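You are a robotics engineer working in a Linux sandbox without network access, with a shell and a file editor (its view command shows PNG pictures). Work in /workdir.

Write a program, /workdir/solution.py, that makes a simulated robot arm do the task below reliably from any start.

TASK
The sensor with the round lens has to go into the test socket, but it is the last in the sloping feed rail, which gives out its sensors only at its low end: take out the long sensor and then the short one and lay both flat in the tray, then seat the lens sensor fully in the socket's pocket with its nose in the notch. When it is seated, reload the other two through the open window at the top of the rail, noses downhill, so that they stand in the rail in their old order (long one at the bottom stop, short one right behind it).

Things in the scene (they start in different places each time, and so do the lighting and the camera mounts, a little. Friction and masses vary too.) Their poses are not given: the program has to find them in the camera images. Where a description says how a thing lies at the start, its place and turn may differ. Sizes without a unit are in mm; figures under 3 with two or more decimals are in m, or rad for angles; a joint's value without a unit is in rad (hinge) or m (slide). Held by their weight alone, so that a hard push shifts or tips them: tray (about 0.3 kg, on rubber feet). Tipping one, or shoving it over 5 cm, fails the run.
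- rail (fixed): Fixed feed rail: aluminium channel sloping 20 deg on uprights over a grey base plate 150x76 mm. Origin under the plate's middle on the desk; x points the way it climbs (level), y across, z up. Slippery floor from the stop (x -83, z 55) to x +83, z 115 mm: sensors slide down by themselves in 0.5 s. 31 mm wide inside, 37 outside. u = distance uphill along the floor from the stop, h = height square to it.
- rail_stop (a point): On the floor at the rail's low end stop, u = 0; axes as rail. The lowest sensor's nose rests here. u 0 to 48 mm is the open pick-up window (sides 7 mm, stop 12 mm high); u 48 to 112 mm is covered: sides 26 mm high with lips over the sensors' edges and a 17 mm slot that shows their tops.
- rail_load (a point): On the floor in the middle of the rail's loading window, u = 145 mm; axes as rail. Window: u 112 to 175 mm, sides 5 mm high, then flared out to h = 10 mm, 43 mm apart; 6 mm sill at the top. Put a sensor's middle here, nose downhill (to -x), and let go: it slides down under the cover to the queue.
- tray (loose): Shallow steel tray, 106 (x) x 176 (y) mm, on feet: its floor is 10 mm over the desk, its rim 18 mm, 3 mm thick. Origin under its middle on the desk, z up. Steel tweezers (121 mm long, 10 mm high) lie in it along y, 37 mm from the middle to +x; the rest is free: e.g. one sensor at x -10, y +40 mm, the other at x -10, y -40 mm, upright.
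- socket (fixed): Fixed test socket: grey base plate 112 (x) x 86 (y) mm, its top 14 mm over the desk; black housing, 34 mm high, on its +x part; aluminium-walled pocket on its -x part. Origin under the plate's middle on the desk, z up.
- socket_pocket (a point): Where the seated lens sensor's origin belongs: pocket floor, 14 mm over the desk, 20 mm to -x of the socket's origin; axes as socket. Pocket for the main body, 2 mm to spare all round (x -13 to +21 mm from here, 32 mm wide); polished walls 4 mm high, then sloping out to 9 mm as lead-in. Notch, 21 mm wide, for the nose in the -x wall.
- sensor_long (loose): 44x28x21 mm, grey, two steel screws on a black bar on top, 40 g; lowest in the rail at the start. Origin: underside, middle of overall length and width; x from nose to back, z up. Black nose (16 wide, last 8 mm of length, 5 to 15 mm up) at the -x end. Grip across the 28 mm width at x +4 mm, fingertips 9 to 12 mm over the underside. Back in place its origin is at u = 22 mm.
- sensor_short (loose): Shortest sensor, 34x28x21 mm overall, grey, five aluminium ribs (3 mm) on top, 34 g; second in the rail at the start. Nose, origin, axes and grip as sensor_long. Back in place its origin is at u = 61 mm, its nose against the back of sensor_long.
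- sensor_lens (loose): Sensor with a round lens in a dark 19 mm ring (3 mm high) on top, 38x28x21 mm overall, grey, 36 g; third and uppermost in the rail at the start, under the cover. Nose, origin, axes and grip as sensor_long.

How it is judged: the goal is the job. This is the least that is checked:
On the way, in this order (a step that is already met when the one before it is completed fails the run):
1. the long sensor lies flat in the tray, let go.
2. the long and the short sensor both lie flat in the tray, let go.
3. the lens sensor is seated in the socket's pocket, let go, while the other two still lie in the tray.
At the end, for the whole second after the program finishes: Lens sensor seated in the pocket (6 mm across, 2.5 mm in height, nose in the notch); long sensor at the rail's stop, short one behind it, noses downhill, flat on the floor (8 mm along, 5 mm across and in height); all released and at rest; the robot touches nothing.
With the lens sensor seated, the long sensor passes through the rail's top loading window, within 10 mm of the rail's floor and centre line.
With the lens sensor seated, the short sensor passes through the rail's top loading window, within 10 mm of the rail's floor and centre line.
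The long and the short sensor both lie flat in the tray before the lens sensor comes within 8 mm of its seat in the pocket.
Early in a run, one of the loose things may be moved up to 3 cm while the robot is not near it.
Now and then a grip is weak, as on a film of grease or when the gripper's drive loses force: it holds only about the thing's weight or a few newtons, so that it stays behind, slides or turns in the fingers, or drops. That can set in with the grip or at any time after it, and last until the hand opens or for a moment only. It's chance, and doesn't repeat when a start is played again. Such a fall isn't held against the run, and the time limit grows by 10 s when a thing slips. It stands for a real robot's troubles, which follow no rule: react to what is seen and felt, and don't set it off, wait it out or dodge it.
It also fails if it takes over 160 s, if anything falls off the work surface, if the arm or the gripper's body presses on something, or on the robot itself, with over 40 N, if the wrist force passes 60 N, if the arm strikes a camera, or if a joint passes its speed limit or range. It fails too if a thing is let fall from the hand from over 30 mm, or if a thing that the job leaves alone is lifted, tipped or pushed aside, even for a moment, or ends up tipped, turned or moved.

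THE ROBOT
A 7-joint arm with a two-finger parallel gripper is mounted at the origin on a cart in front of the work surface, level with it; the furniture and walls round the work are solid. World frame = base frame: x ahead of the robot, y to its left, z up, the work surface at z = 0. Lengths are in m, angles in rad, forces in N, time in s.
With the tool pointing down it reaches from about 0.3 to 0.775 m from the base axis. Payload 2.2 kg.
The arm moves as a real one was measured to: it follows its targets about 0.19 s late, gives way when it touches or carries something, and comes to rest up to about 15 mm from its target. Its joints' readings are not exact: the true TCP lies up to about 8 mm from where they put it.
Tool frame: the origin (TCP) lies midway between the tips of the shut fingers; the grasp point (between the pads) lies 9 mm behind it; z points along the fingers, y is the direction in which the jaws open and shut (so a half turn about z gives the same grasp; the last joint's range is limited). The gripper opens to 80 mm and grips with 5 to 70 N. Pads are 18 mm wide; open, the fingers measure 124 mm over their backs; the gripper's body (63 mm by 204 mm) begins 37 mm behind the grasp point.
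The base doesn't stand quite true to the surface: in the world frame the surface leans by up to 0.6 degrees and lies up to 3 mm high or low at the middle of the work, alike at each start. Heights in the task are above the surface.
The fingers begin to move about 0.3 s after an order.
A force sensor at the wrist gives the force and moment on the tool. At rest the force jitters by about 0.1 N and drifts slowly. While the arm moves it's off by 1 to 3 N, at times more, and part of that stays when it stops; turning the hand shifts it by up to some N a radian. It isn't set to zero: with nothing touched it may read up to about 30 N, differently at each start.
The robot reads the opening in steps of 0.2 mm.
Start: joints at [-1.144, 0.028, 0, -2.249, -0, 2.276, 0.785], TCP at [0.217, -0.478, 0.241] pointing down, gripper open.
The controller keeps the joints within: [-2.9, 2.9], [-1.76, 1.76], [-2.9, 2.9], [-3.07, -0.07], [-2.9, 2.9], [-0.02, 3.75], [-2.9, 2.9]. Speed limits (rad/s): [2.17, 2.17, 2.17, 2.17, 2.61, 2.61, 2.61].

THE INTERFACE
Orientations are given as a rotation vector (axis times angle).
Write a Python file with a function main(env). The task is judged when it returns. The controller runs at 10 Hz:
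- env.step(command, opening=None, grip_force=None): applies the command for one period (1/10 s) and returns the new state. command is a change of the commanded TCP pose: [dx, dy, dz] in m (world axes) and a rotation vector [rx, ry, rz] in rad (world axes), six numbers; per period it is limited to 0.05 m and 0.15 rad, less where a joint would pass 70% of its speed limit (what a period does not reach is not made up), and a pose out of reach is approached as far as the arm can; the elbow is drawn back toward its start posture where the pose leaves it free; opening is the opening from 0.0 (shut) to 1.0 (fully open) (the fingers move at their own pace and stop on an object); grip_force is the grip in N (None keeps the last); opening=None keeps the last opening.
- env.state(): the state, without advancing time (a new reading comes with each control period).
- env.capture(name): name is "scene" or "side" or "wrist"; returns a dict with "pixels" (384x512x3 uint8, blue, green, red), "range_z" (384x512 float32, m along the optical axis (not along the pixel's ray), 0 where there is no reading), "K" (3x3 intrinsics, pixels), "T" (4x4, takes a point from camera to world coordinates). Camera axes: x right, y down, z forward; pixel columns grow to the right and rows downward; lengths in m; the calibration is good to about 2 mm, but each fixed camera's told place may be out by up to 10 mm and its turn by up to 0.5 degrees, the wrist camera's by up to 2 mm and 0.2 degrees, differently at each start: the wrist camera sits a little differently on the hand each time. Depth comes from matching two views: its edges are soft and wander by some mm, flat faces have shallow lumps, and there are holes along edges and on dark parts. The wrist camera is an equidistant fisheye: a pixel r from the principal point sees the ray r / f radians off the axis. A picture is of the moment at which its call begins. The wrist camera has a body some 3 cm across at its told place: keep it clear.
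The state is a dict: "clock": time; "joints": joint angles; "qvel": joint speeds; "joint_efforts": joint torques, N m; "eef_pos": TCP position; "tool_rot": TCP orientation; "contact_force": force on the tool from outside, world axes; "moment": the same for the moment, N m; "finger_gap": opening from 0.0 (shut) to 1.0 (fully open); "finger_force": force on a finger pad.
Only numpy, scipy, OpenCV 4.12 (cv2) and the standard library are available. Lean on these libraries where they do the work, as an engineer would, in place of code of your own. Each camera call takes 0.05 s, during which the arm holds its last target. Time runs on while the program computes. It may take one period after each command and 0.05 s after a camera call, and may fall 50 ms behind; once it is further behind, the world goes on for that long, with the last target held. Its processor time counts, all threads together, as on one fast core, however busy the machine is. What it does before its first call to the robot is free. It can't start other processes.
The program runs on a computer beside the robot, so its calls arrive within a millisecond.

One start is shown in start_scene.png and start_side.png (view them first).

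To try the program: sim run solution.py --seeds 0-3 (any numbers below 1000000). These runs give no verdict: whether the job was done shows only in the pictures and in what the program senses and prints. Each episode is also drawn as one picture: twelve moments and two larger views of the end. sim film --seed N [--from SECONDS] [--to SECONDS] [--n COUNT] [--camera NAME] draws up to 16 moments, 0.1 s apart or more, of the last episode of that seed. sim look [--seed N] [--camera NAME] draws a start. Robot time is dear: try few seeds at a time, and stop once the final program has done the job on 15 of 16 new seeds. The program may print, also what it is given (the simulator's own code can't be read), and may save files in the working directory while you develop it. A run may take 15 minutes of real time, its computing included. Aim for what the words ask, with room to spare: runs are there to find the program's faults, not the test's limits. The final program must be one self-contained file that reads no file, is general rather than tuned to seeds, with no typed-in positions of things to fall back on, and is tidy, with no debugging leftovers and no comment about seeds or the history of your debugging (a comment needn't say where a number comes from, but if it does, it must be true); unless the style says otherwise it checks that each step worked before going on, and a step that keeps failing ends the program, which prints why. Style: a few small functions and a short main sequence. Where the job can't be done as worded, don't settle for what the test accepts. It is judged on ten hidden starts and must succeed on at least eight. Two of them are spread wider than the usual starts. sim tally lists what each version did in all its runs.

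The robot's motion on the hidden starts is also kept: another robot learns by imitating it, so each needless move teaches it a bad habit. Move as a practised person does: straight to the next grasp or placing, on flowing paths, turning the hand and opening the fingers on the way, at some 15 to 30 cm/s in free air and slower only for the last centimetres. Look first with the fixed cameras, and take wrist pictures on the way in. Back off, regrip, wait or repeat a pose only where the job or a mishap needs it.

View /workdir/start_scene.png

View /workdir/start_side.png

```bash
cd /workdir; ls -la; sim --help; sim run --help; sim look --help; sim film --help; nproc; python3 -V
```

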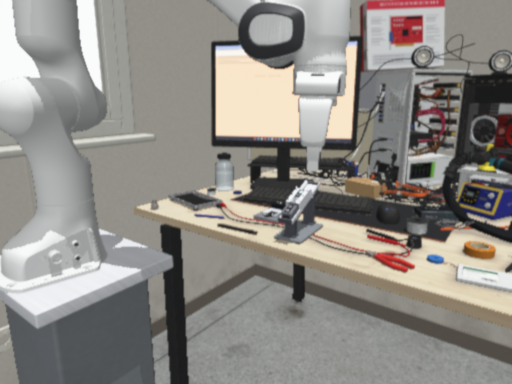

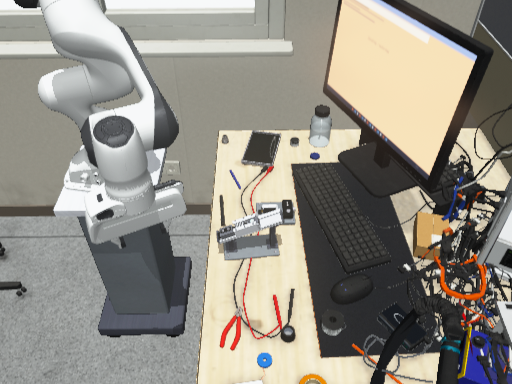

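```text
total 516
drwxr-xr-x  3 agent agent   4096 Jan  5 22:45 .
drwxr-xr-x 23 root  root    4096 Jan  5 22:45 ..
drwxr-xr-x  2 agent agent   4096 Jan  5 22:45 pics
-rw-r--r--  1 agent agent 231279 Jan  1  1970 start_scene.png
-rw-r--r--  1 agent agent 280153 Jan  1  1970 start_side.png
usage: sim [-h] {run,look,film,tally} ...

positional arguments:
  {run,look,film,tally}

options:
  -h, --help            show this help message and exit
usage: sim run [-h] [--seeds SEEDS] [--film] program

positional arguments:
  program

options:
  -h, --help     show this help message and exit
  --seeds SEEDS
  --film
usage: sim look [-h] [--seed SEED] [--camera CAMERA]

options:
  -h, --help       show this help message and exit
  --seed SEED
  --camera CAMERA
usage: sim film [-h] [--seed SEED] [--from START] [--to STOP] [--n N]
                [--camera CAMERA]

options:
  -h, --help       show this help message and exit
  --seed SEED
  --from START
  --to STOP
  --n N
  --camera CAMERA
4
Python 3.13.15
```

```bash
cd /workdir; mkdir -p dev; cat > dev/grab.py <<'E'
import numpy as np, pickle, time, os
def main(env):
    d={n:env.capture(n) for n in ("scene","side","wrist")}
    d['state']=env.state()
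    d['side2']=env.capture('side')
    i=0
    while os.path.exists(f'/workdir/dev/s{i}.pkl'): i+=1
    pickle.dump(d,open(f'/workdir/dev/s{i}.pkl','wb'))
    np.set_printoptions(precision=4,suppress=True)
    print(i,d['state'])
    for n in ("scene","side","wrist"): print(n,d[n]['K'],d[n]['T'])
E
sim run dev/grab.py --seeds 0; ls pics dev; sim look --seed 1;  sim look --seed 1 --camera wrist
```

```text
seed 0: ran (1.5 s)
  peaks (forces smoothed over 0.04 s; joint_speed as a share of its limit): {'wrist_N': 0.06, 'joint_speed': 0.0}
  printed:
    0 {'clock': 0.15, 'joints': array([-1.1441,  0.0282,  0.0001, -2.2497, -0.    ,  2.2764,  0.7854]), 'qvel': array([-0.0026, -0.0011,  0.0001, -0.0012,  0.0011, -0.001 ,  0.0013]), 'joint_efforts': array([  0.0145, -29.1667,   0.0584,  21.1115,   0.484 ,   2.3596,
             0.0424]), 'eef_pos': array([ 0.2171, -0.4775,  0.2405]), 'tool_rot': array([-2.6408,  1.7001,  0.002 ]), 'contact_force': array([ 2.842 ,  5.2067, -8.6766]), 'moment': array([ 0.1511, -0.0309,  0.0501]), 'finger_force': 0.0, 'finger_gap': 1.0}
    scene [[379.5543   0.     252.5677]
     [  0.     379.5543 187.9061]
     [  0.       0.       1.    ]] [[ 0.6147 -0.2054  0.7615 -0.3547]
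     [-0.7876 -0.107   0.6069 -0.8106]
     [-0.0432 -0.9728 -0.2275  0.3301]
     [ 0.      0.      0.      1.    ]]
    side [[457.2634   0.     255.4204]
     [  0.     457.2634 186.0263]
     [  0.       0.       1.    ]] [[ 0.9997 -0.0222 -0.0126  0.4673]
     [-0.0055 -0.6691  0.7431 -1.1297]
     [-0.0249 -0.7428 -0.669   0.9623]
     [ 0.      0.      0.      1.    ]]
    wrist [[297.3186   0.     253.9385]
     [  0.     297.3186 190.7845]
     [  0.       0.       1.    ]] [[-0.9105 -0.3899 -0.1377  0.2564]
     [-0.4135  0.8579  0.3048 -0.5402]
     [-0.0007  0.3345 -0.9424  0.3321]
     [ 0.      0.      0.      1.    ]]
1 run
dev:
grab.py
s0.pkl

pics:
picture: /workdir/pics/look_1.png
picture: /workdir/pics/look_2.png
```

```bash
cd /workdir; sim run dev/grab.py --seeds 1-11 | grep -A12 -E "^seed [123]:" | cut -c1-200; ls dev pics
```

View /workdir/pics/look_1.png

View /workdir/pics/look_2.png

```text
seed 1: ran (1.5 s)
  peaks (forces smoothed over 0.04 s; joint_speed as a share of its limit): {'wrist_N': 0.06, 'joint_speed': 0.0}
  printed:
    1 {'clock': 0.15, 'joints': array([-1.1441,  0.0282,  0.0001, -2.2497, -0.    ,  2.2764,  0.7854]), 'qvel': array([-0.0014,  0.0001,  0.0008,  0.0025, -0.0012,  0.0032,  0.0002]), 'joint_efforts':
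             0.0285]), 'eef_pos': array([ 0.2172, -0.4775,  0.2405]), 'tool_rot': array([-2.6408,  1.7001,  0.002 ]), 'contact_force': array([ 0.7049, -5.1089, -2.2546]), 'moment': array([ 0.0019,  0.
    scene [[379.5543   0.     252.5677]
     [  0.     379.5543 187.9061]
     [  0.       0.       1.    ]] [[ 0.6192 -0.1885  0.7623 -0.3368]
     [-0.7851 -0.1321  0.6051 -0.791 ]
     [-0.0133 -0.9732 -0.2298  0.329 ]
     [ 0.      0.      0.      1.    ]]
    side [[457.2634   0.     255.4204]
     [  0.     457.2634 186.0263]
--
seed 2: ran (1.5 s)
  peaks (forces smoothed over 0.04 s; joint_speed as a share of its limit): {'wrist_N': 0.06, 'joint_speed': 0.0}
  printed:
    2 {'clock': 0.15, 'joints': array([-1.1441,  0.0282,  0.0001, -2.2497,  0.    ,  2.2764,  0.7854]), 'qvel': array([-0.0005,  0.0008,  0.001 ,  0.0006,  0.0003, -0.0005,  0.0005]), 'joint_efforts':
             0.0474]), 'eef_pos': array([ 0.2172, -0.4775,  0.2405]), 'tool_rot': array([-2.6408,  1.7001,  0.002 ]), 'contact_force': array([-0.2574, -1.792 , -7.5022]), 'moment': array([ 0.0592, -0.
    scene [[379.5543   0.     252.5677]
     [  0.     379.5543 187.9061]
     [  0.       0.       1.    ]] [[ 0.6194 -0.1895  0.7619 -0.3606]
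     [-0.7851 -0.14    0.6034 -0.8077]
     [-0.0077 -0.9718 -0.2355  0.3348]
     [ 0.      0.      0.      1.    ]]
    side [[457.2634   0.     255.4204]
     [  0.     457.2634 186.0263]
--
seed 3: ran (1.5 s)
  peaks (forces smoothed over 0.04 s; joint_speed as a share of its limit): {'wrist_N': 0.06, 'joint_speed': 0.0}
  printed:
    3 {'clock': 0.15, 'joints': array([-1.1441,  0.0282,  0.0001, -2.2497, -0.    ,  2.2764,  0.7854]), 'qvel': array([-0.0003, -0.0002,  0.0025,  0.0016, -0.0004, -0.0007, -0.    ]), 'joint_efforts':
             0.0443]), 'eef_pos': array([ 0.2172, -0.4775,  0.2405]), 'tool_rot': array([-2.6408,  1.7001,  0.002 ]), 'contact_force': array([2.4661, 0.1216, 0.45  ]), 'moment': array([-0.0126, -0.027
    scene [[379.5543   0.     252.5677]
     [  0.     379.5543 187.9061]
     [  0.       0.       1.    ]] [[ 0.6391 -0.165   0.7512 -0.3498]
     [-0.7689 -0.1612  0.6187 -0.7952]
     [ 0.019  -0.973  -0.2299  0.3393]
     [ 0.      0.      0.      1.    ]]
    side [[457.2634   0.     255.4204]
     [  0.     457.2634 186.0263]
dev:
grab.py
s0.pkl
s1.pkl
s10.pkl
s11.pkl
s2.pkl
s3.pkl
s4.pkl
s5.pkl
s6.pkl
s7.pkl
s8.pkl
s9.pkl

pics:
look_1.png
look_2.png
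```

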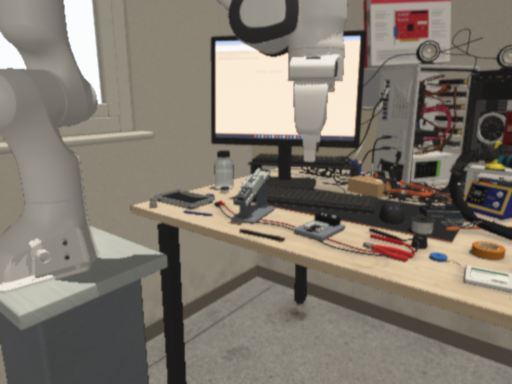

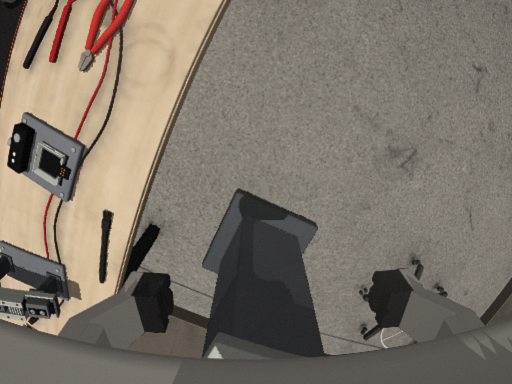

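```bash
cd /workdir; cat > dev/v1.py <<'E'
import numpy as np, pickle, cv2
ims=[];
for i in range(12):
    d=pickle.load(open(f'dev/s{i}.pkl','rb'))
    ims.append(cv2.resize(d['side']['pixels'][110:350,180:340],None,fx=2,fy=2,interpolation=cv2.INTER_CUBIC))
cv2.imwrite('dev/a.png',np.vstack([np.hstack(ims[:6]),np.hstack(ims[6:])]))
E
python3 dev/v1.py; sim tally
```

View /workdir/dev/a.png

```text
version 1, dev/grab.py: 12 runs, on seeds 0-11; peak wrist force 0 N, highest fall 0 mm, largest shift of a thing to be left alone 0 mm
The program as it stands hasn't run.
```

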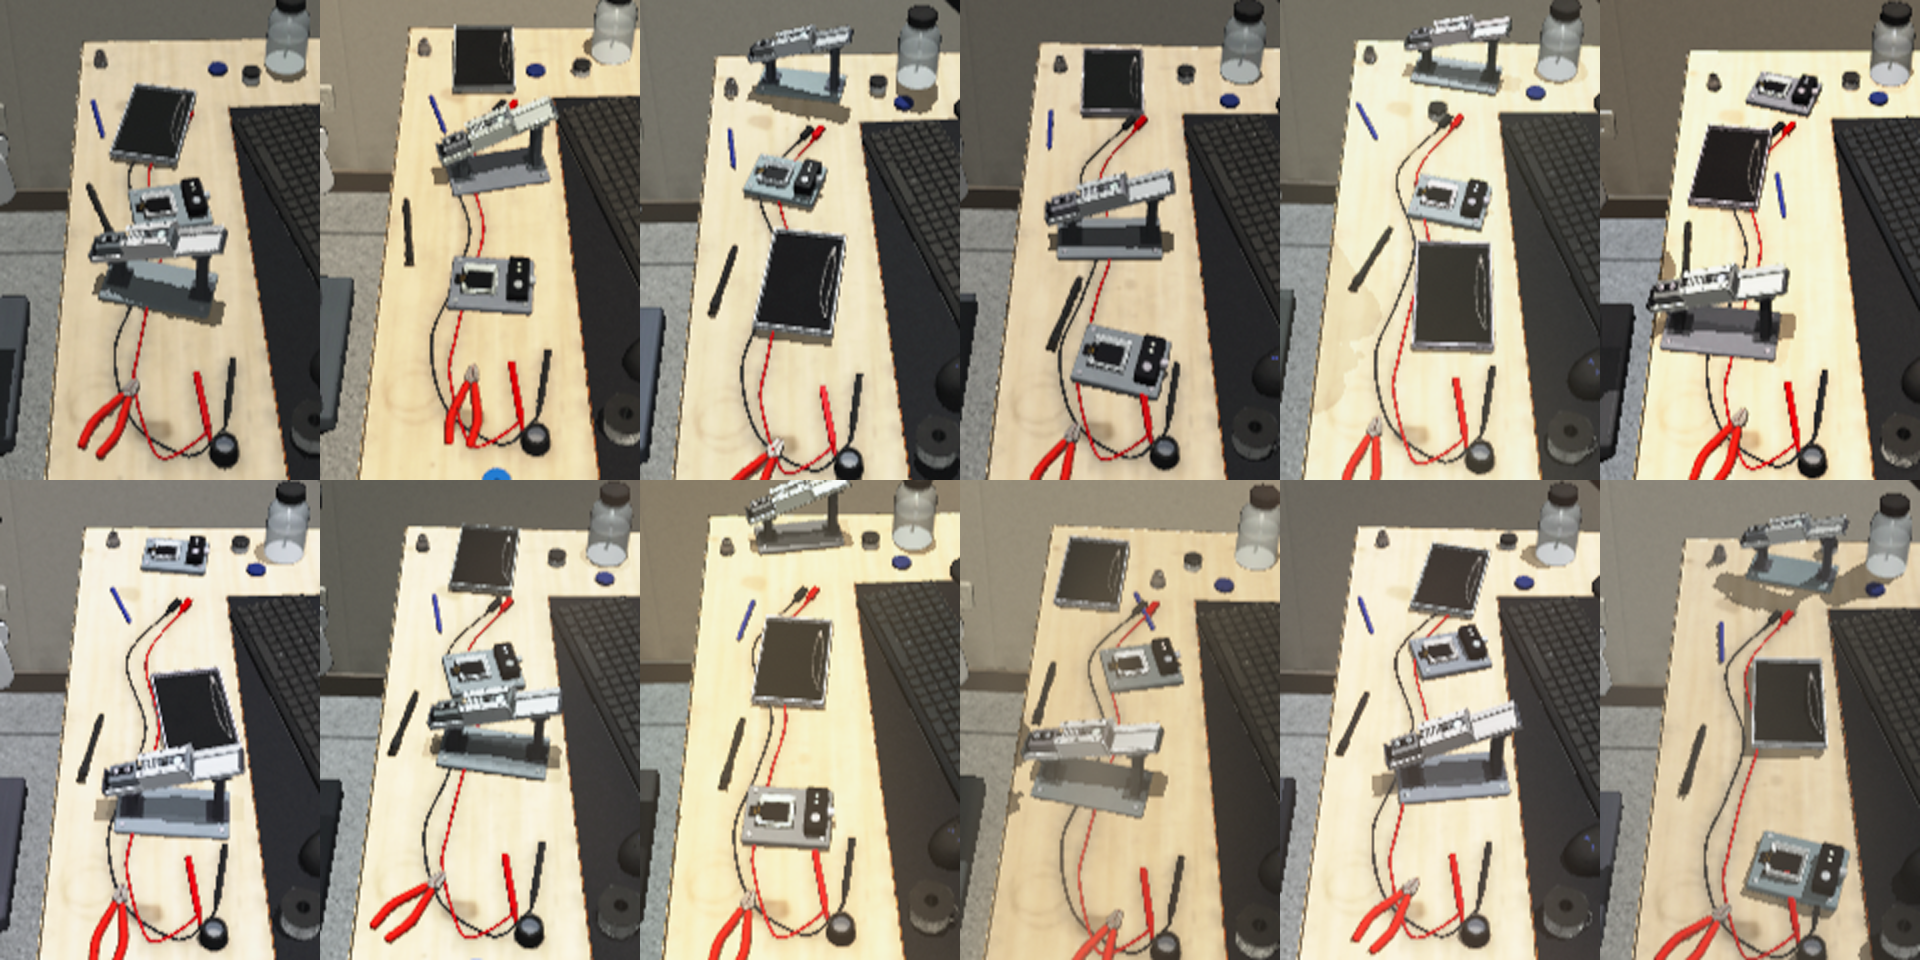

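```bash
cd /workdir; cat > dev/lib.py <<'E'
import numpy as np, pickle, cv2
np.set_printoptions(precision=4,suppress=True,linewidth=160)
def cloud(c,fish=False):
    K=c['K'];v,u=np.mgrid[:384,:512]
    x=(u-K[0,2])/K[0,0];y=(v-K[1,2])/K[1,1]
    if fish:
        r=np.hypot(x,y)+1e-9;s=np.tan(r)/r;x=x*s;y=y*s
    z=c['range_z'];P=np.dstack([x*z,y*z,z])@c['T'][:3,:3].T+c['T'][:3,3]
    return P,z>0
def hmap(P,x0,x1,y0,y1,res,zmin,zmax):
    W=int((x1-x0)/res);H=int((y1-y0)/res)
    i=((P[:,0]-x0)/res).astype(int);j=((y1-P[:,1])/res).astype(int)
    m=(i>=0)&(i<W)&(j>=0)&(j<H)&(P[:,2]<0.2)&(P[:,2]>-0.05)
    h=np.full((H,W),-1.);np.maximum.at(h,(j[m],i[m]),P[m,2])
    im=cv2.applyColorMap((np.clip((h-zmin)/(zmax-zmin),0,1)*255).astype(np.uint8),cv2.COLORMAP_TURBO);im[h==-1]=0
    return im
E
cat > dev/v2.py <<'E'
from lib import *
rows=[]
for cam in ('side','scene'):
  ims=[]
  for i in range(8):
    d=pickle.load(open(f'dev/s{i}.pkl','rb'))
    P,ok=cloud(d[cam])
    ims.append(cv2.resize(hmap(P[ok],0.3,0.7,-0.5,0.5,0.005,-0.015,0.06),None,fx=3,fy=3,interpolation=0))
  rows.append(np.hstack(ims))
cv2.imwrite('dev/a.png',np.vstack(rows))
E
python3 dev/v2.py
```

View /workdir/dev/a.png

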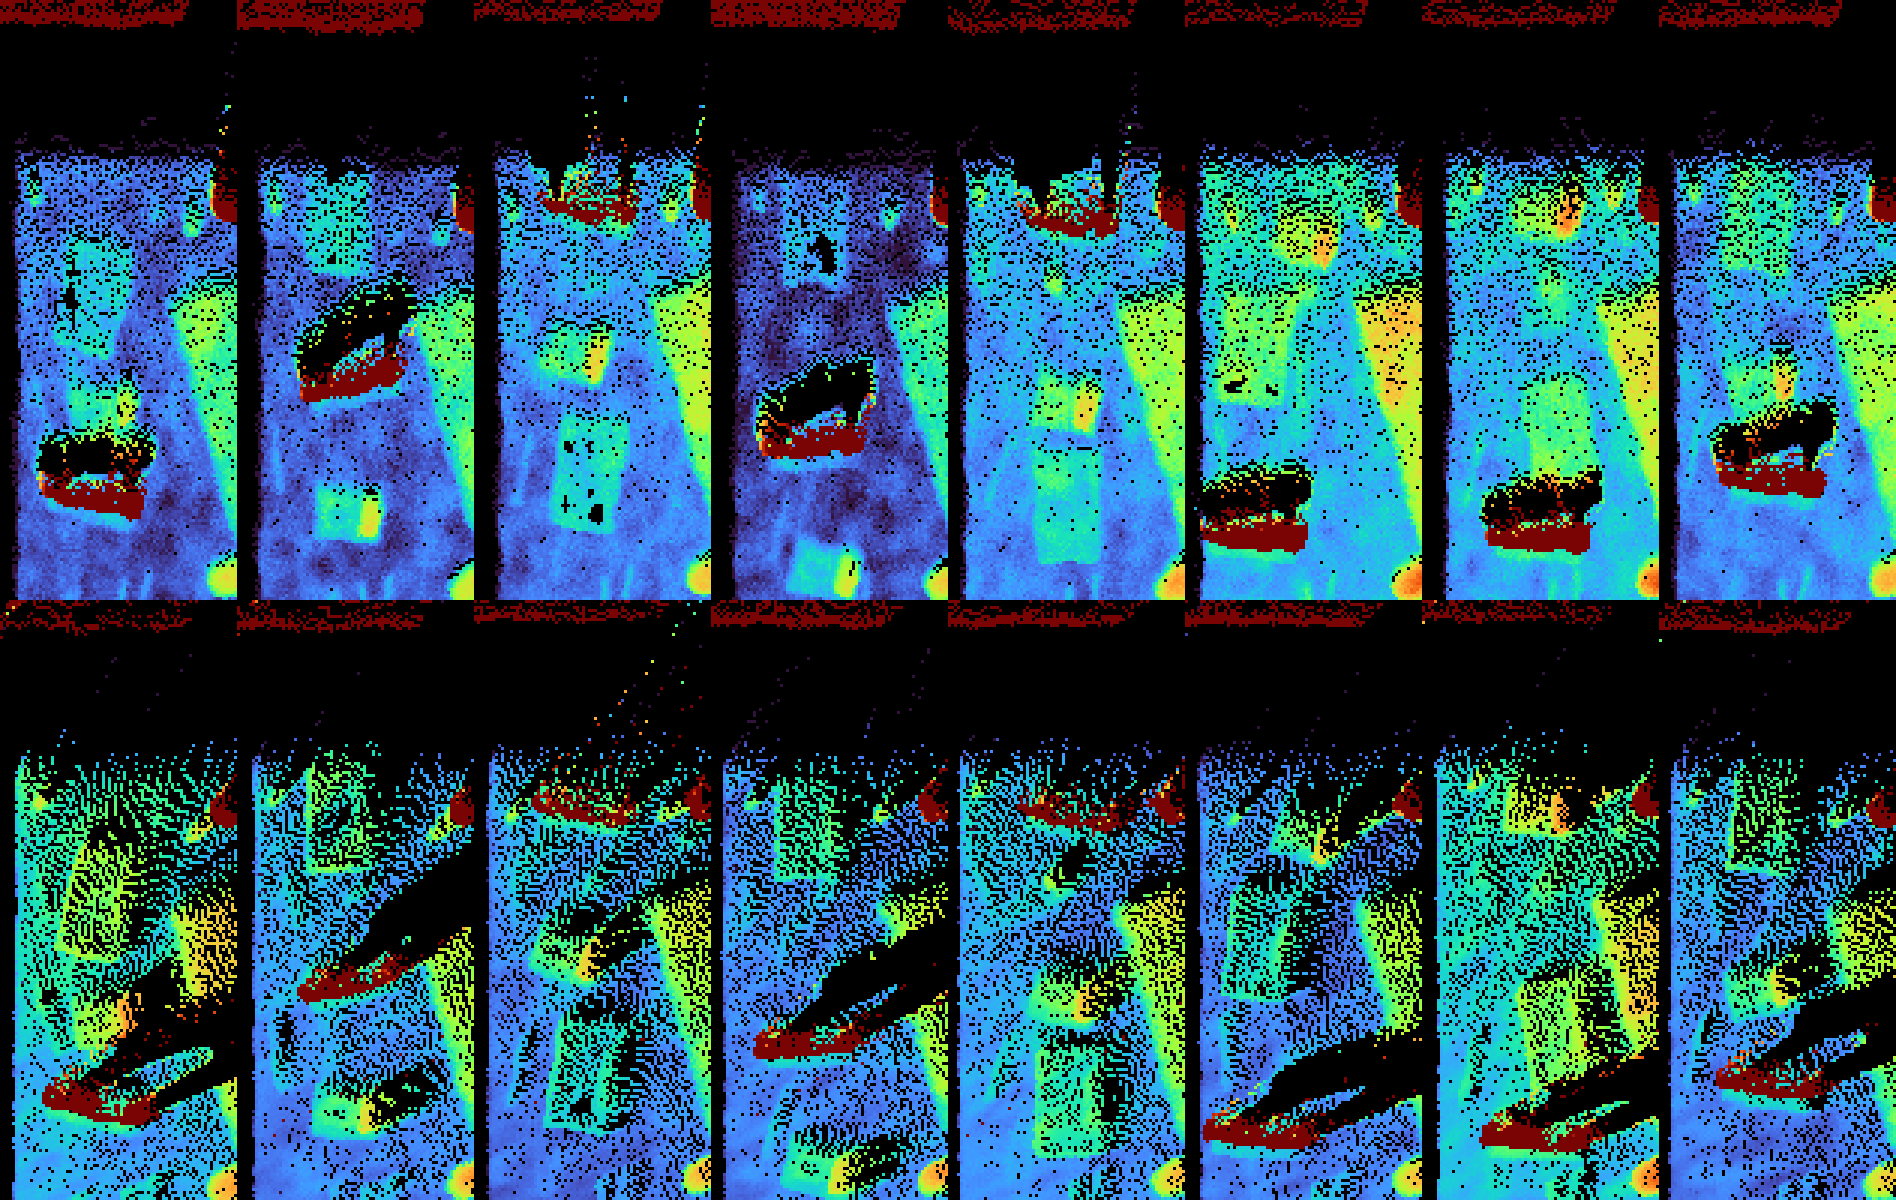

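```bash
cd /workdir; cat > dev/coarse.py <<'E'
from lib import *
import time
CELL=0.004
LO=np.array([0.2,-0.65]); N=(140,300)
def level(P):
    m=(abs(P[:,2])<0.025)&(P[:,0]>0.3)
    A=np.c_[P[:,:2],np.ones(len(P))]
    for tol in (0.008,0.005,0.004,0.003,0.003,0.003):
        c=np.linalg.lstsq(A[m],P[m,2],rcond=None)[0]
        r=P[:,2]-A@c
        m=(r<tol)&(r>-0.012)&(P[:,0]>0.3)
    return r
def plan(c):
    P,ok=cloud(c)
    ij=np.round((P[...,:2]-LO)/CELL).astype(int)
    ok&=(ij>=0).all(-1)&(ij<N).all(-1)&(abs(P[...,2]-0.06)<0.09)
    h=level(P[ok]); g=c['pixels'][ok].astype(float)[:,2]
    g=g/np.percentile(g[abs(h)<0.003],80)
    out=np.zeros(N+(3,),np.float32)
    o=np.argsort(h); ij=ij[ok][o]
    out[ij[:,0],ij[:,1]]=np.c_[h[o]*1000,g[o],np.ones(len(o))]
    return out
def rail(x,y):
    ch=(abs(x+3)<85)&(abs(y)<16); 
    h=np.where(ch,97+x*0.3,0); w=ch|((abs(y)>45)&(abs(y)<55)&(abs(x)<80))
    return h,np.where(ch,0.7,1),w*0.3,w*0.3
def tray(x,y):
    d=np.maximum(abs(x)-53,abs(y)-88)
    w=(d<16)&(abs(d+2)>3)
    return np.where(d<0,11,0),np.where(d<0,0.2,1),w,w
def socket(x,y):
    d=np.maximum(abs(x)-56,abs(y)-43)
    hs=(abs(x-35)<15)&(abs(y)<33)
    w=(d<16)&(abs(d)>2)
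    return np.where(hs,32,np.where(d<0,15,0)),np.where(hs,0.15,np.where(d<0,0.6,1)),w,w
def find(maps,model,R=30):
    gx,gy=np.mgrid[-R:R+1,-R:R+1]*CELL*1000
    best=[]
    H=np.array([0,11,15,32,75,90,105,120]); 
    for yaw in np.radians(np.arange(-60,61,6)):
        c,s=np.cos(yaw),np.sin(yaw)
        h,g,wh,wg=model(c*gx+s*gy,-s*gx+c*gy)
        hq=np.where(h>50,np.round(h/15)*15,h)
        S=0
        for hv,gv in set(zip(hq[wh>0],g[wh>0])):
            k=((hq==hv)&(g==gv)&(wh>0)).astype(np.float32)
            f=sum(m[...,2]*(np.exp(-0.5*((m[...,0]-hv)/(5+0.1*hv))**2-0.5*((m[...,1]-gv)/0.25)**2)-0.35) for m in maps)
            S=S+cv2.filter2D(f.astype(np.float32),-1,k,borderType=0)/(wh>0).sum()
        i=np.unravel_index(S.argmax(),S.shape)
        S2=S.copy();S2[max(0,i[0]-15):i[0]+15,max(0,i[1]-15):i[1]+15]=-1
        best.append((S[i],*(LO+np.array(i)*CELL),yaw,S2.max()))
    b=np.array(max(best)); b[4]=max(x[4] for x in best)
    return b
if __name__=='__main__':
  ims=[]
  for i in range(12):
    d=pickle.load(open(f'dev/s{i}.pkl','rb'))
    t=time.time()
    maps=[plan(d[c]) for c in ('side','scene')]
    print(i,[find(maps,m) for m in (rail,tray,socket)],round(time.time()-t,2))
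E
python3 dev/coarse.py
```

```text
0 [array([ 0.1076,  0.444 , -0.334 , -0.2094,  0.0688]), array([ 0.1776,  0.46  ,  0.022 , -0.2094,  0.0999]), array([ 0.1766,  0.416 , -0.538 ,  0.4189,  0.1092])] 0.52
1 [array([ 0.1663,  0.484 , -0.142 ,  0.2094,  0.0685]), array([0.1956, 0.468 , 0.13  , 0.    , 0.1219]), array([ 0.4468,  0.484 , -0.358 , -0.1047,  0.1095])] 0.49
2 [array([ 0.0756,  0.304 , -0.626 , -1.0472,  0.0625]), array([ 0.4143,  0.484 , -0.302 , -0.1047,  0.2792]), array([ 0.2639,  0.46  , -0.094 , -0.2094,  0.1398])] 0.5
3 [array([ 0.2076,  0.472 , -0.242 ,  0.1047,  0.0947]), array([0.1852, 0.472 , 0.114 , 0.    , 0.118 ]), array([ 0.3594,  0.484 , -0.45  , -0.2094,  0.1459])] 0.49
4 [array([ 0.0929,  0.304 , -0.634 , -1.0472,  0.0748]), array([ 0.5254,  0.5   , -0.346 ,  0.    ,  0.2781]), array([ 0.2656,  0.496 , -0.17  , -0.2094,  0.1818])] 0.49
5 [array([ 0.1984,  0.396 , -0.39  , -0.1047,  0.0789]), array([ 0.199 ,  0.412 , -0.086 ,  0.    ,  0.1131]), array([ 0.186 ,  0.5   ,  0.102 , -0.3142,  0.1396])] 0.52
6 [array([ 0.2297,  0.48  , -0.398 , -0.1047,  0.1062]), array([ 0.2906,  0.528 , -0.21  ,  0.    ,  0.1484]), array([0.2195, 0.496 , 0.146 , 0.    , 0.1859])] 0.49
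7 [array([ 0.1743,  0.488 , -0.306 , -0.1047,  0.0677]), array([0.131 , 0.472 , 0.134 , 0.    , 0.1048]), array([ 0.2339,  0.468 , -0.15  ,  0.2094,  0.1439])] 0.52
8 [array([0.1031, 0.484 , 0.154 , 0.2094, 0.0632]), array([ 0.2328,  0.484 , -0.154 , -0.1047,  0.1141]), array([ 0.3427,  0.472 , -0.434 , -0.1047,  0.15  ])] 0.51
9 [array([ 0.1943,  0.428 , -0.338 , -0.1047,  0.0844]), array([ 0.1148,  0.28  , -0.51  ,  0.    ,  0.1035]), array([ 0.2687,  0.496 , -0.114 ,  0.2094,  0.1287])] 0.47
10 [array([ 0.2915,  0.496 , -0.342 ,  0.2094,  0.1617]), array([0.1622, 0.488 , 0.074 , 0.    , 0.0954]), array([ 0.251 ,  0.492 , -0.106 ,  0.2094,  0.174 ])] 0.48
11 [array([ 0.0777,  0.296 , -0.626 , -1.0472,  0.0605]), array([ 0.3355,  0.512 , -0.19  ,  0.    ,  0.1938]), array([ 0.368 ,  0.52  , -0.47  , -0.2094,  0.1393])] 0.47
```

```bash
cd /workdir; cat > dev/coarse.py <<'E'
from lib import *
import time
CELL=0.004
GRID=np.stack(np.meshgrid(np.arange(0.2,0.8,CELL),np.arange(-0.7,0.6,CELL),indexing='ij'),-1)
def level(P):
    P=P[(abs(P[:,2])<0.025)&(P[:,0]>0.3)&(P[:,0]<0.8)]
    A=np.c_[P[:,:2],np.ones(len(P))]; m=np.ones(len(P),bool)
    for tol in (0.008,0.005,0.004,0.003,0.003,0.003):
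        c=np.linalg.lstsq(A[m],P[m,2],rcond=None)[0]
        r=P[:,2]-A@c
        m=(r<tol)&(r>-0.012)
    c[2]+=np.median(r[abs(r)<0.006])
    return c
def layers(c):
    P,ok=cloud(c); pl=level(P[ok])
    h=(P[...,2]-P[...,:2]@pl[:2]-pl[2])*1000
    g=c['pixels'][...,2]/np.percentile(c['pixels'][ok&(abs(h)<3),2],80)
    img=np.dstack([np.where(ok,h,np.nan),g]).astype(np.float32)
    def ev(hv,gv):
        Q=(np.dstack([GRID,GRID@pl[:2]+pl[2]+hv/1000])-c['T'][:3,3])@c['T'][:3,:3]@c['K'].T
        s=cv2.remap(img,(Q[...,:2]/Q[...,2:]).astype(np.float32),None,cv2.INTER_NEAREST,borderValue=(1e3,0))
        dh=s[...,0]-hv
        f=np.nan_to_num(np.exp(-0.5*(dh/(5+0.1*hv))**2),nan=0.6)*np.exp(-0.5*((s[...,1]-gv)/0.3)**2)
        return np.where(dh>30,0.4,f).astype(np.float32)
    return ev
def rail(x,y):
    ch=(abs(x+3)<85)&(abs(y)<14); 
    h=np.where(ch,np.round((97+x*0.3)/15)*15,0); w=ch|((abs(y)>45)&(abs(y)<53)&(abs(x)<80))
    return h,np.where(ch,0.75,1),w
def tray(x,y):
    d=np.maximum(abs(x)-53,abs(y)-88)
    w=(d<16)&(abs(d+2)>3)
    return np.where(d<0,11,0),np.where(d<0,0.2,1),w
def socket(x,y):
    d=np.maximum(abs(x)-56,abs(y)-43)
    hs=(abs(x-35)<15)&(abs(y)<33)
    w=(d<16)&(abs(d)>2)
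    return np.where(hs,32,np.where(d<0,15,0)),np.where(hs,0.15,np.where(d<0,0.6,1)),w
def find(evs,model,R=28):
    gx,gy=np.mgrid[-R:R+1,-R:R+1]*CELL*1000
    best=[];cache={}
    for yaw in np.radians(np.arange(-60,61,5)):
        c,s=np.cos(yaw),np.sin(yaw)
        h,g,w=model(c*gx+s*gy,-s*gx+c*gy)
        S=0
        for key in set(zip(h[w],g[w])):
            if key not in cache: cache[key]=sum(e(*key) for e in evs)/len(evs)
            k=((h==key[0])&(g==key[1])&w).astype(np.float32)
            S=S+cv2.filter2D(cache[key],-1,k,borderType=0)/w.sum()
        i=np.unravel_index(S.argmax(),S.shape)
        best.append((S[i],*GRID[i],yaw,S))
    b=max(best,key=lambda x:x[0]);far=np.linalg.norm(GRID-b[1:3],axis=-1)>0.07
    return np.array([*b[:4],max(x[4][far].max() for x in best)])
if __name__=='__main__':
  ims=[]
  for i in range(12):
    d=pickle.load(open(f'dev/s{i}.pkl','rb'))
    t=time.time()
    maps=[layers(d[c]) for c in ('side','scene')]
    print(i,*[find(maps,m).round(3) for m in (rail,tray,socket)],round(time.time()-t,2))
E
python3 dev/coarse.py
```

```text
0 [0.557 0.7   0.156 0.785 0.554] [ 0.558  0.452 -0.008 -0.262  0.527] [ 0.498  0.472 -0.196  0.     0.473] 0.79
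1 [ 0.626  0.496 -0.136  0.349  0.611] [0.627 0.468 0.14  0.    0.516] [ 0.651  0.484 -0.356 -0.087  0.493] 0.77
2 [0.479 0.668 0.152 0.785 0.467] [ 0.689  0.484 -0.304 -0.175  0.538] [ 0.618  0.464 -0.096 -0.262  0.46 ] 0.76
3 [ 0.624  0.468 -0.236  0.     0.458] [0.651 0.472 0.104 0.    0.52 ] [ 0.582  0.484 -0.452 -0.262  0.465] 0.76
4 [0.606 0.508 0.132 0.    0.552] [ 0.728  0.5   -0.34   0.     0.551] [ 0.582  0.496 -0.172 -0.175  0.502] 0.77
5 [ 0.584  0.416 -0.384 -0.087  0.487] [ 0.638  0.412 -0.084  0.     0.512] [ 0.569  0.5    0.104 -0.262  0.483] 0.75
6 [ 0.624  0.496 -0.4    0.087  0.588] [ 0.633  0.528 -0.208  0.175  0.491] [0.609 0.5   0.136 0.    0.495] 0.76
7 [ 0.6    0.492 -0.3   -0.087  0.475] [0.586 0.468 0.132 0.    0.518] [ 0.586  0.468 -0.152  0.     0.475] 0.77
8 [0.635 0.5   0.156 0.349 0.563] [ 0.623  0.48  -0.148 -0.175  0.488] [ 0.629  0.472 -0.432  0.     0.537] 0.78
9 [ 0.637  0.44  -0.344  0.     0.635] [0.524 0.404 0.1   0.    0.44 ] [ 0.623  0.496 -0.12   0.175  0.544] 0.77
10 [ 0.673  0.496 -0.34   0.175  0.547] [ 0.61   0.492  0.076 -0.175  0.48 ] [ 0.611  0.496 -0.104  0.175  0.497] 0.76
11 [0.603 0.44  0.544 0.    0.599] [ 0.646  0.512 -0.188  0.     0.505] [ 0.554  0.516 -0.472 -0.349  0.438] 0.75
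```

```bash
cd /workdir; python3 - <<'E'
s=open('dev/coarse.py').read()
a=s.index("        f=np.nan_to_num"); b=s.index("if __name__")
s=s[:a]+'''        f=np.nan_to_num(np.exp(-0.5*(dh/(6+0.1*hv))**2),nan=0.6)*((s[...,1]>=gv[0])&(s[...,1]<gv[1]))
        return np.where((dh>35)&(s[...,0]<150),0.3,f).astype(np.float32)
    return ev
DESK=(0.65,9);DARK=(0,0.45);ANY=(0,9)
def box(x,y,cx,cy,a,b): return (abs(x-cx)<a)&(abs(y-cy)<b)
def around(x,y,a,b): return [(box(x,y,0,0,a+20,b+20)&m,0,DESK) for m in (x>a+6,x<-a-6,abs(y)>b+6)]
def rail(x,y):
    return [(box(x,y,cx,0,20,12),h,ANY) for cx,h in ((-68,80),(-28,100),(12,110),(58,112))]+[(box(x,y,0,0,80,62)&(abs(y)>44),0,DESK)]
def tray(x,y):
    return [(box(x,y,0,cy,48,41),11,DARK) for cy in (-41,41)]+around(x,y,50,86)
def socket(x,y):
    return [(box(x,y,35,0,14,30),31,DARK),(box(x,y,-18,0,36,41)&~box(x,y,-22,0,24,16),16,(0.35,9))]+around(x,y,54,41)
def find(evs,model,R=34):
    gx,gy=np.mgrid[-R:R+1,-R:R+1]*CELL*1000
    best=[]
    E=[sum(e(h,g) for e in evs)/len(evs) for _,h,g in model(gx,gy)]
    for yaw in np.radians(np.arange(-60,61,5)):
        c,s=np.cos(yaw),np.sin(yaw)
        S=np.prod([cv2.filter2D(e,-1,(k/k.sum()).astype(np.float32),borderType=0) for e,(k,_,_) in zip(E,model(c*gx+s*gy,-s*gx+c*gy))],0)
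        S=np.maximum(S,0)**(1/len(E))
        i=np.unravel_index(S.argmax(),S.shape)
        best.append((S[i],*GRID[i],yaw,S))
    b=max(best,key=lambda x:x[0]);far=np.linalg.norm(GRID-b[1:3],axis=-1)>0.06
    return np.array([*b[:4],max(x[4][far].max() for x in best)])
'''+s[b:]
open('dev/coarse.py','w').write(s)
E
python3 dev/coarse.py
```

```text
0 [ 0.845  0.464 -0.344 -0.175  0.687] [ 0.556  0.46  -0.356  0.785  0.505] [ 0.513  0.48  -0.18   0.349  0.481] 1.29
1 [ 0.87   0.496 -0.132  0.349  0.672] [0.587 0.472 0.144 0.    0.498] [ 0.73   0.484 -0.356 -0.262  0.486] 1.29
2 [ 0.723  0.488  0.132 -0.349  0.649] [ 0.659  0.488 -0.304 -0.175  0.55 ] [ 0.687  0.464 -0.092 -0.349  0.478] 1.25
3 [ 0.853  0.48  -0.24   0.     0.658] [0.657 0.472 0.092 0.    0.521] [ 0.6    0.484 -0.452 -0.349  0.499] 1.25
4 [0.815 0.512 0.132 0.    0.687] [ 0.724  0.5   -0.34   0.     0.544] [ 0.656  0.496 -0.168 -0.262  0.496] 1.28
5 [ 0.861  0.424 -0.396  0.     0.68 ] [ 0.608  0.416 -0.084 -0.087  0.529] [ 0.637  0.5    0.104 -0.262  0.49 ] 1.29
6 [ 0.849  0.496 -0.396  0.     0.689] [ 0.583  0.524 -0.196  0.175  0.496] [ 0.655  0.504  0.14  -0.262  0.522] 1.25
7 [ 0.881  0.496 -0.304  0.     0.668] [0.572 0.464 0.1   0.    0.488] [ 0.608  0.468 -0.144 -0.349  0.462] 1.26
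8 [0.826 0.504 0.16  0.262 0.689] [ 0.613  0.484 -0.144 -0.087  0.478] [ 0.695  0.472 -0.432 -0.087  0.532] 1.28
9 [ 0.851  0.44  -0.34  -0.087  0.692] [0.564 0.408 0.12  0.    0.45 ] [ 0.691  0.496 -0.116  0.087  0.508] 1.28
10 [ 0.896  0.5   -0.344  0.175  0.682] [ 0.605  0.496  0.084 -0.087  0.494] [ 0.672  0.496 -0.1    0.175  0.52 ] 1.28
11 [ 0.726  0.536  0.132 -0.262  0.669] [ 0.544  0.512 -0.188  0.     0.466] [ 0.592  0.516 -0.472 -0.436  0.412] 1.29
```

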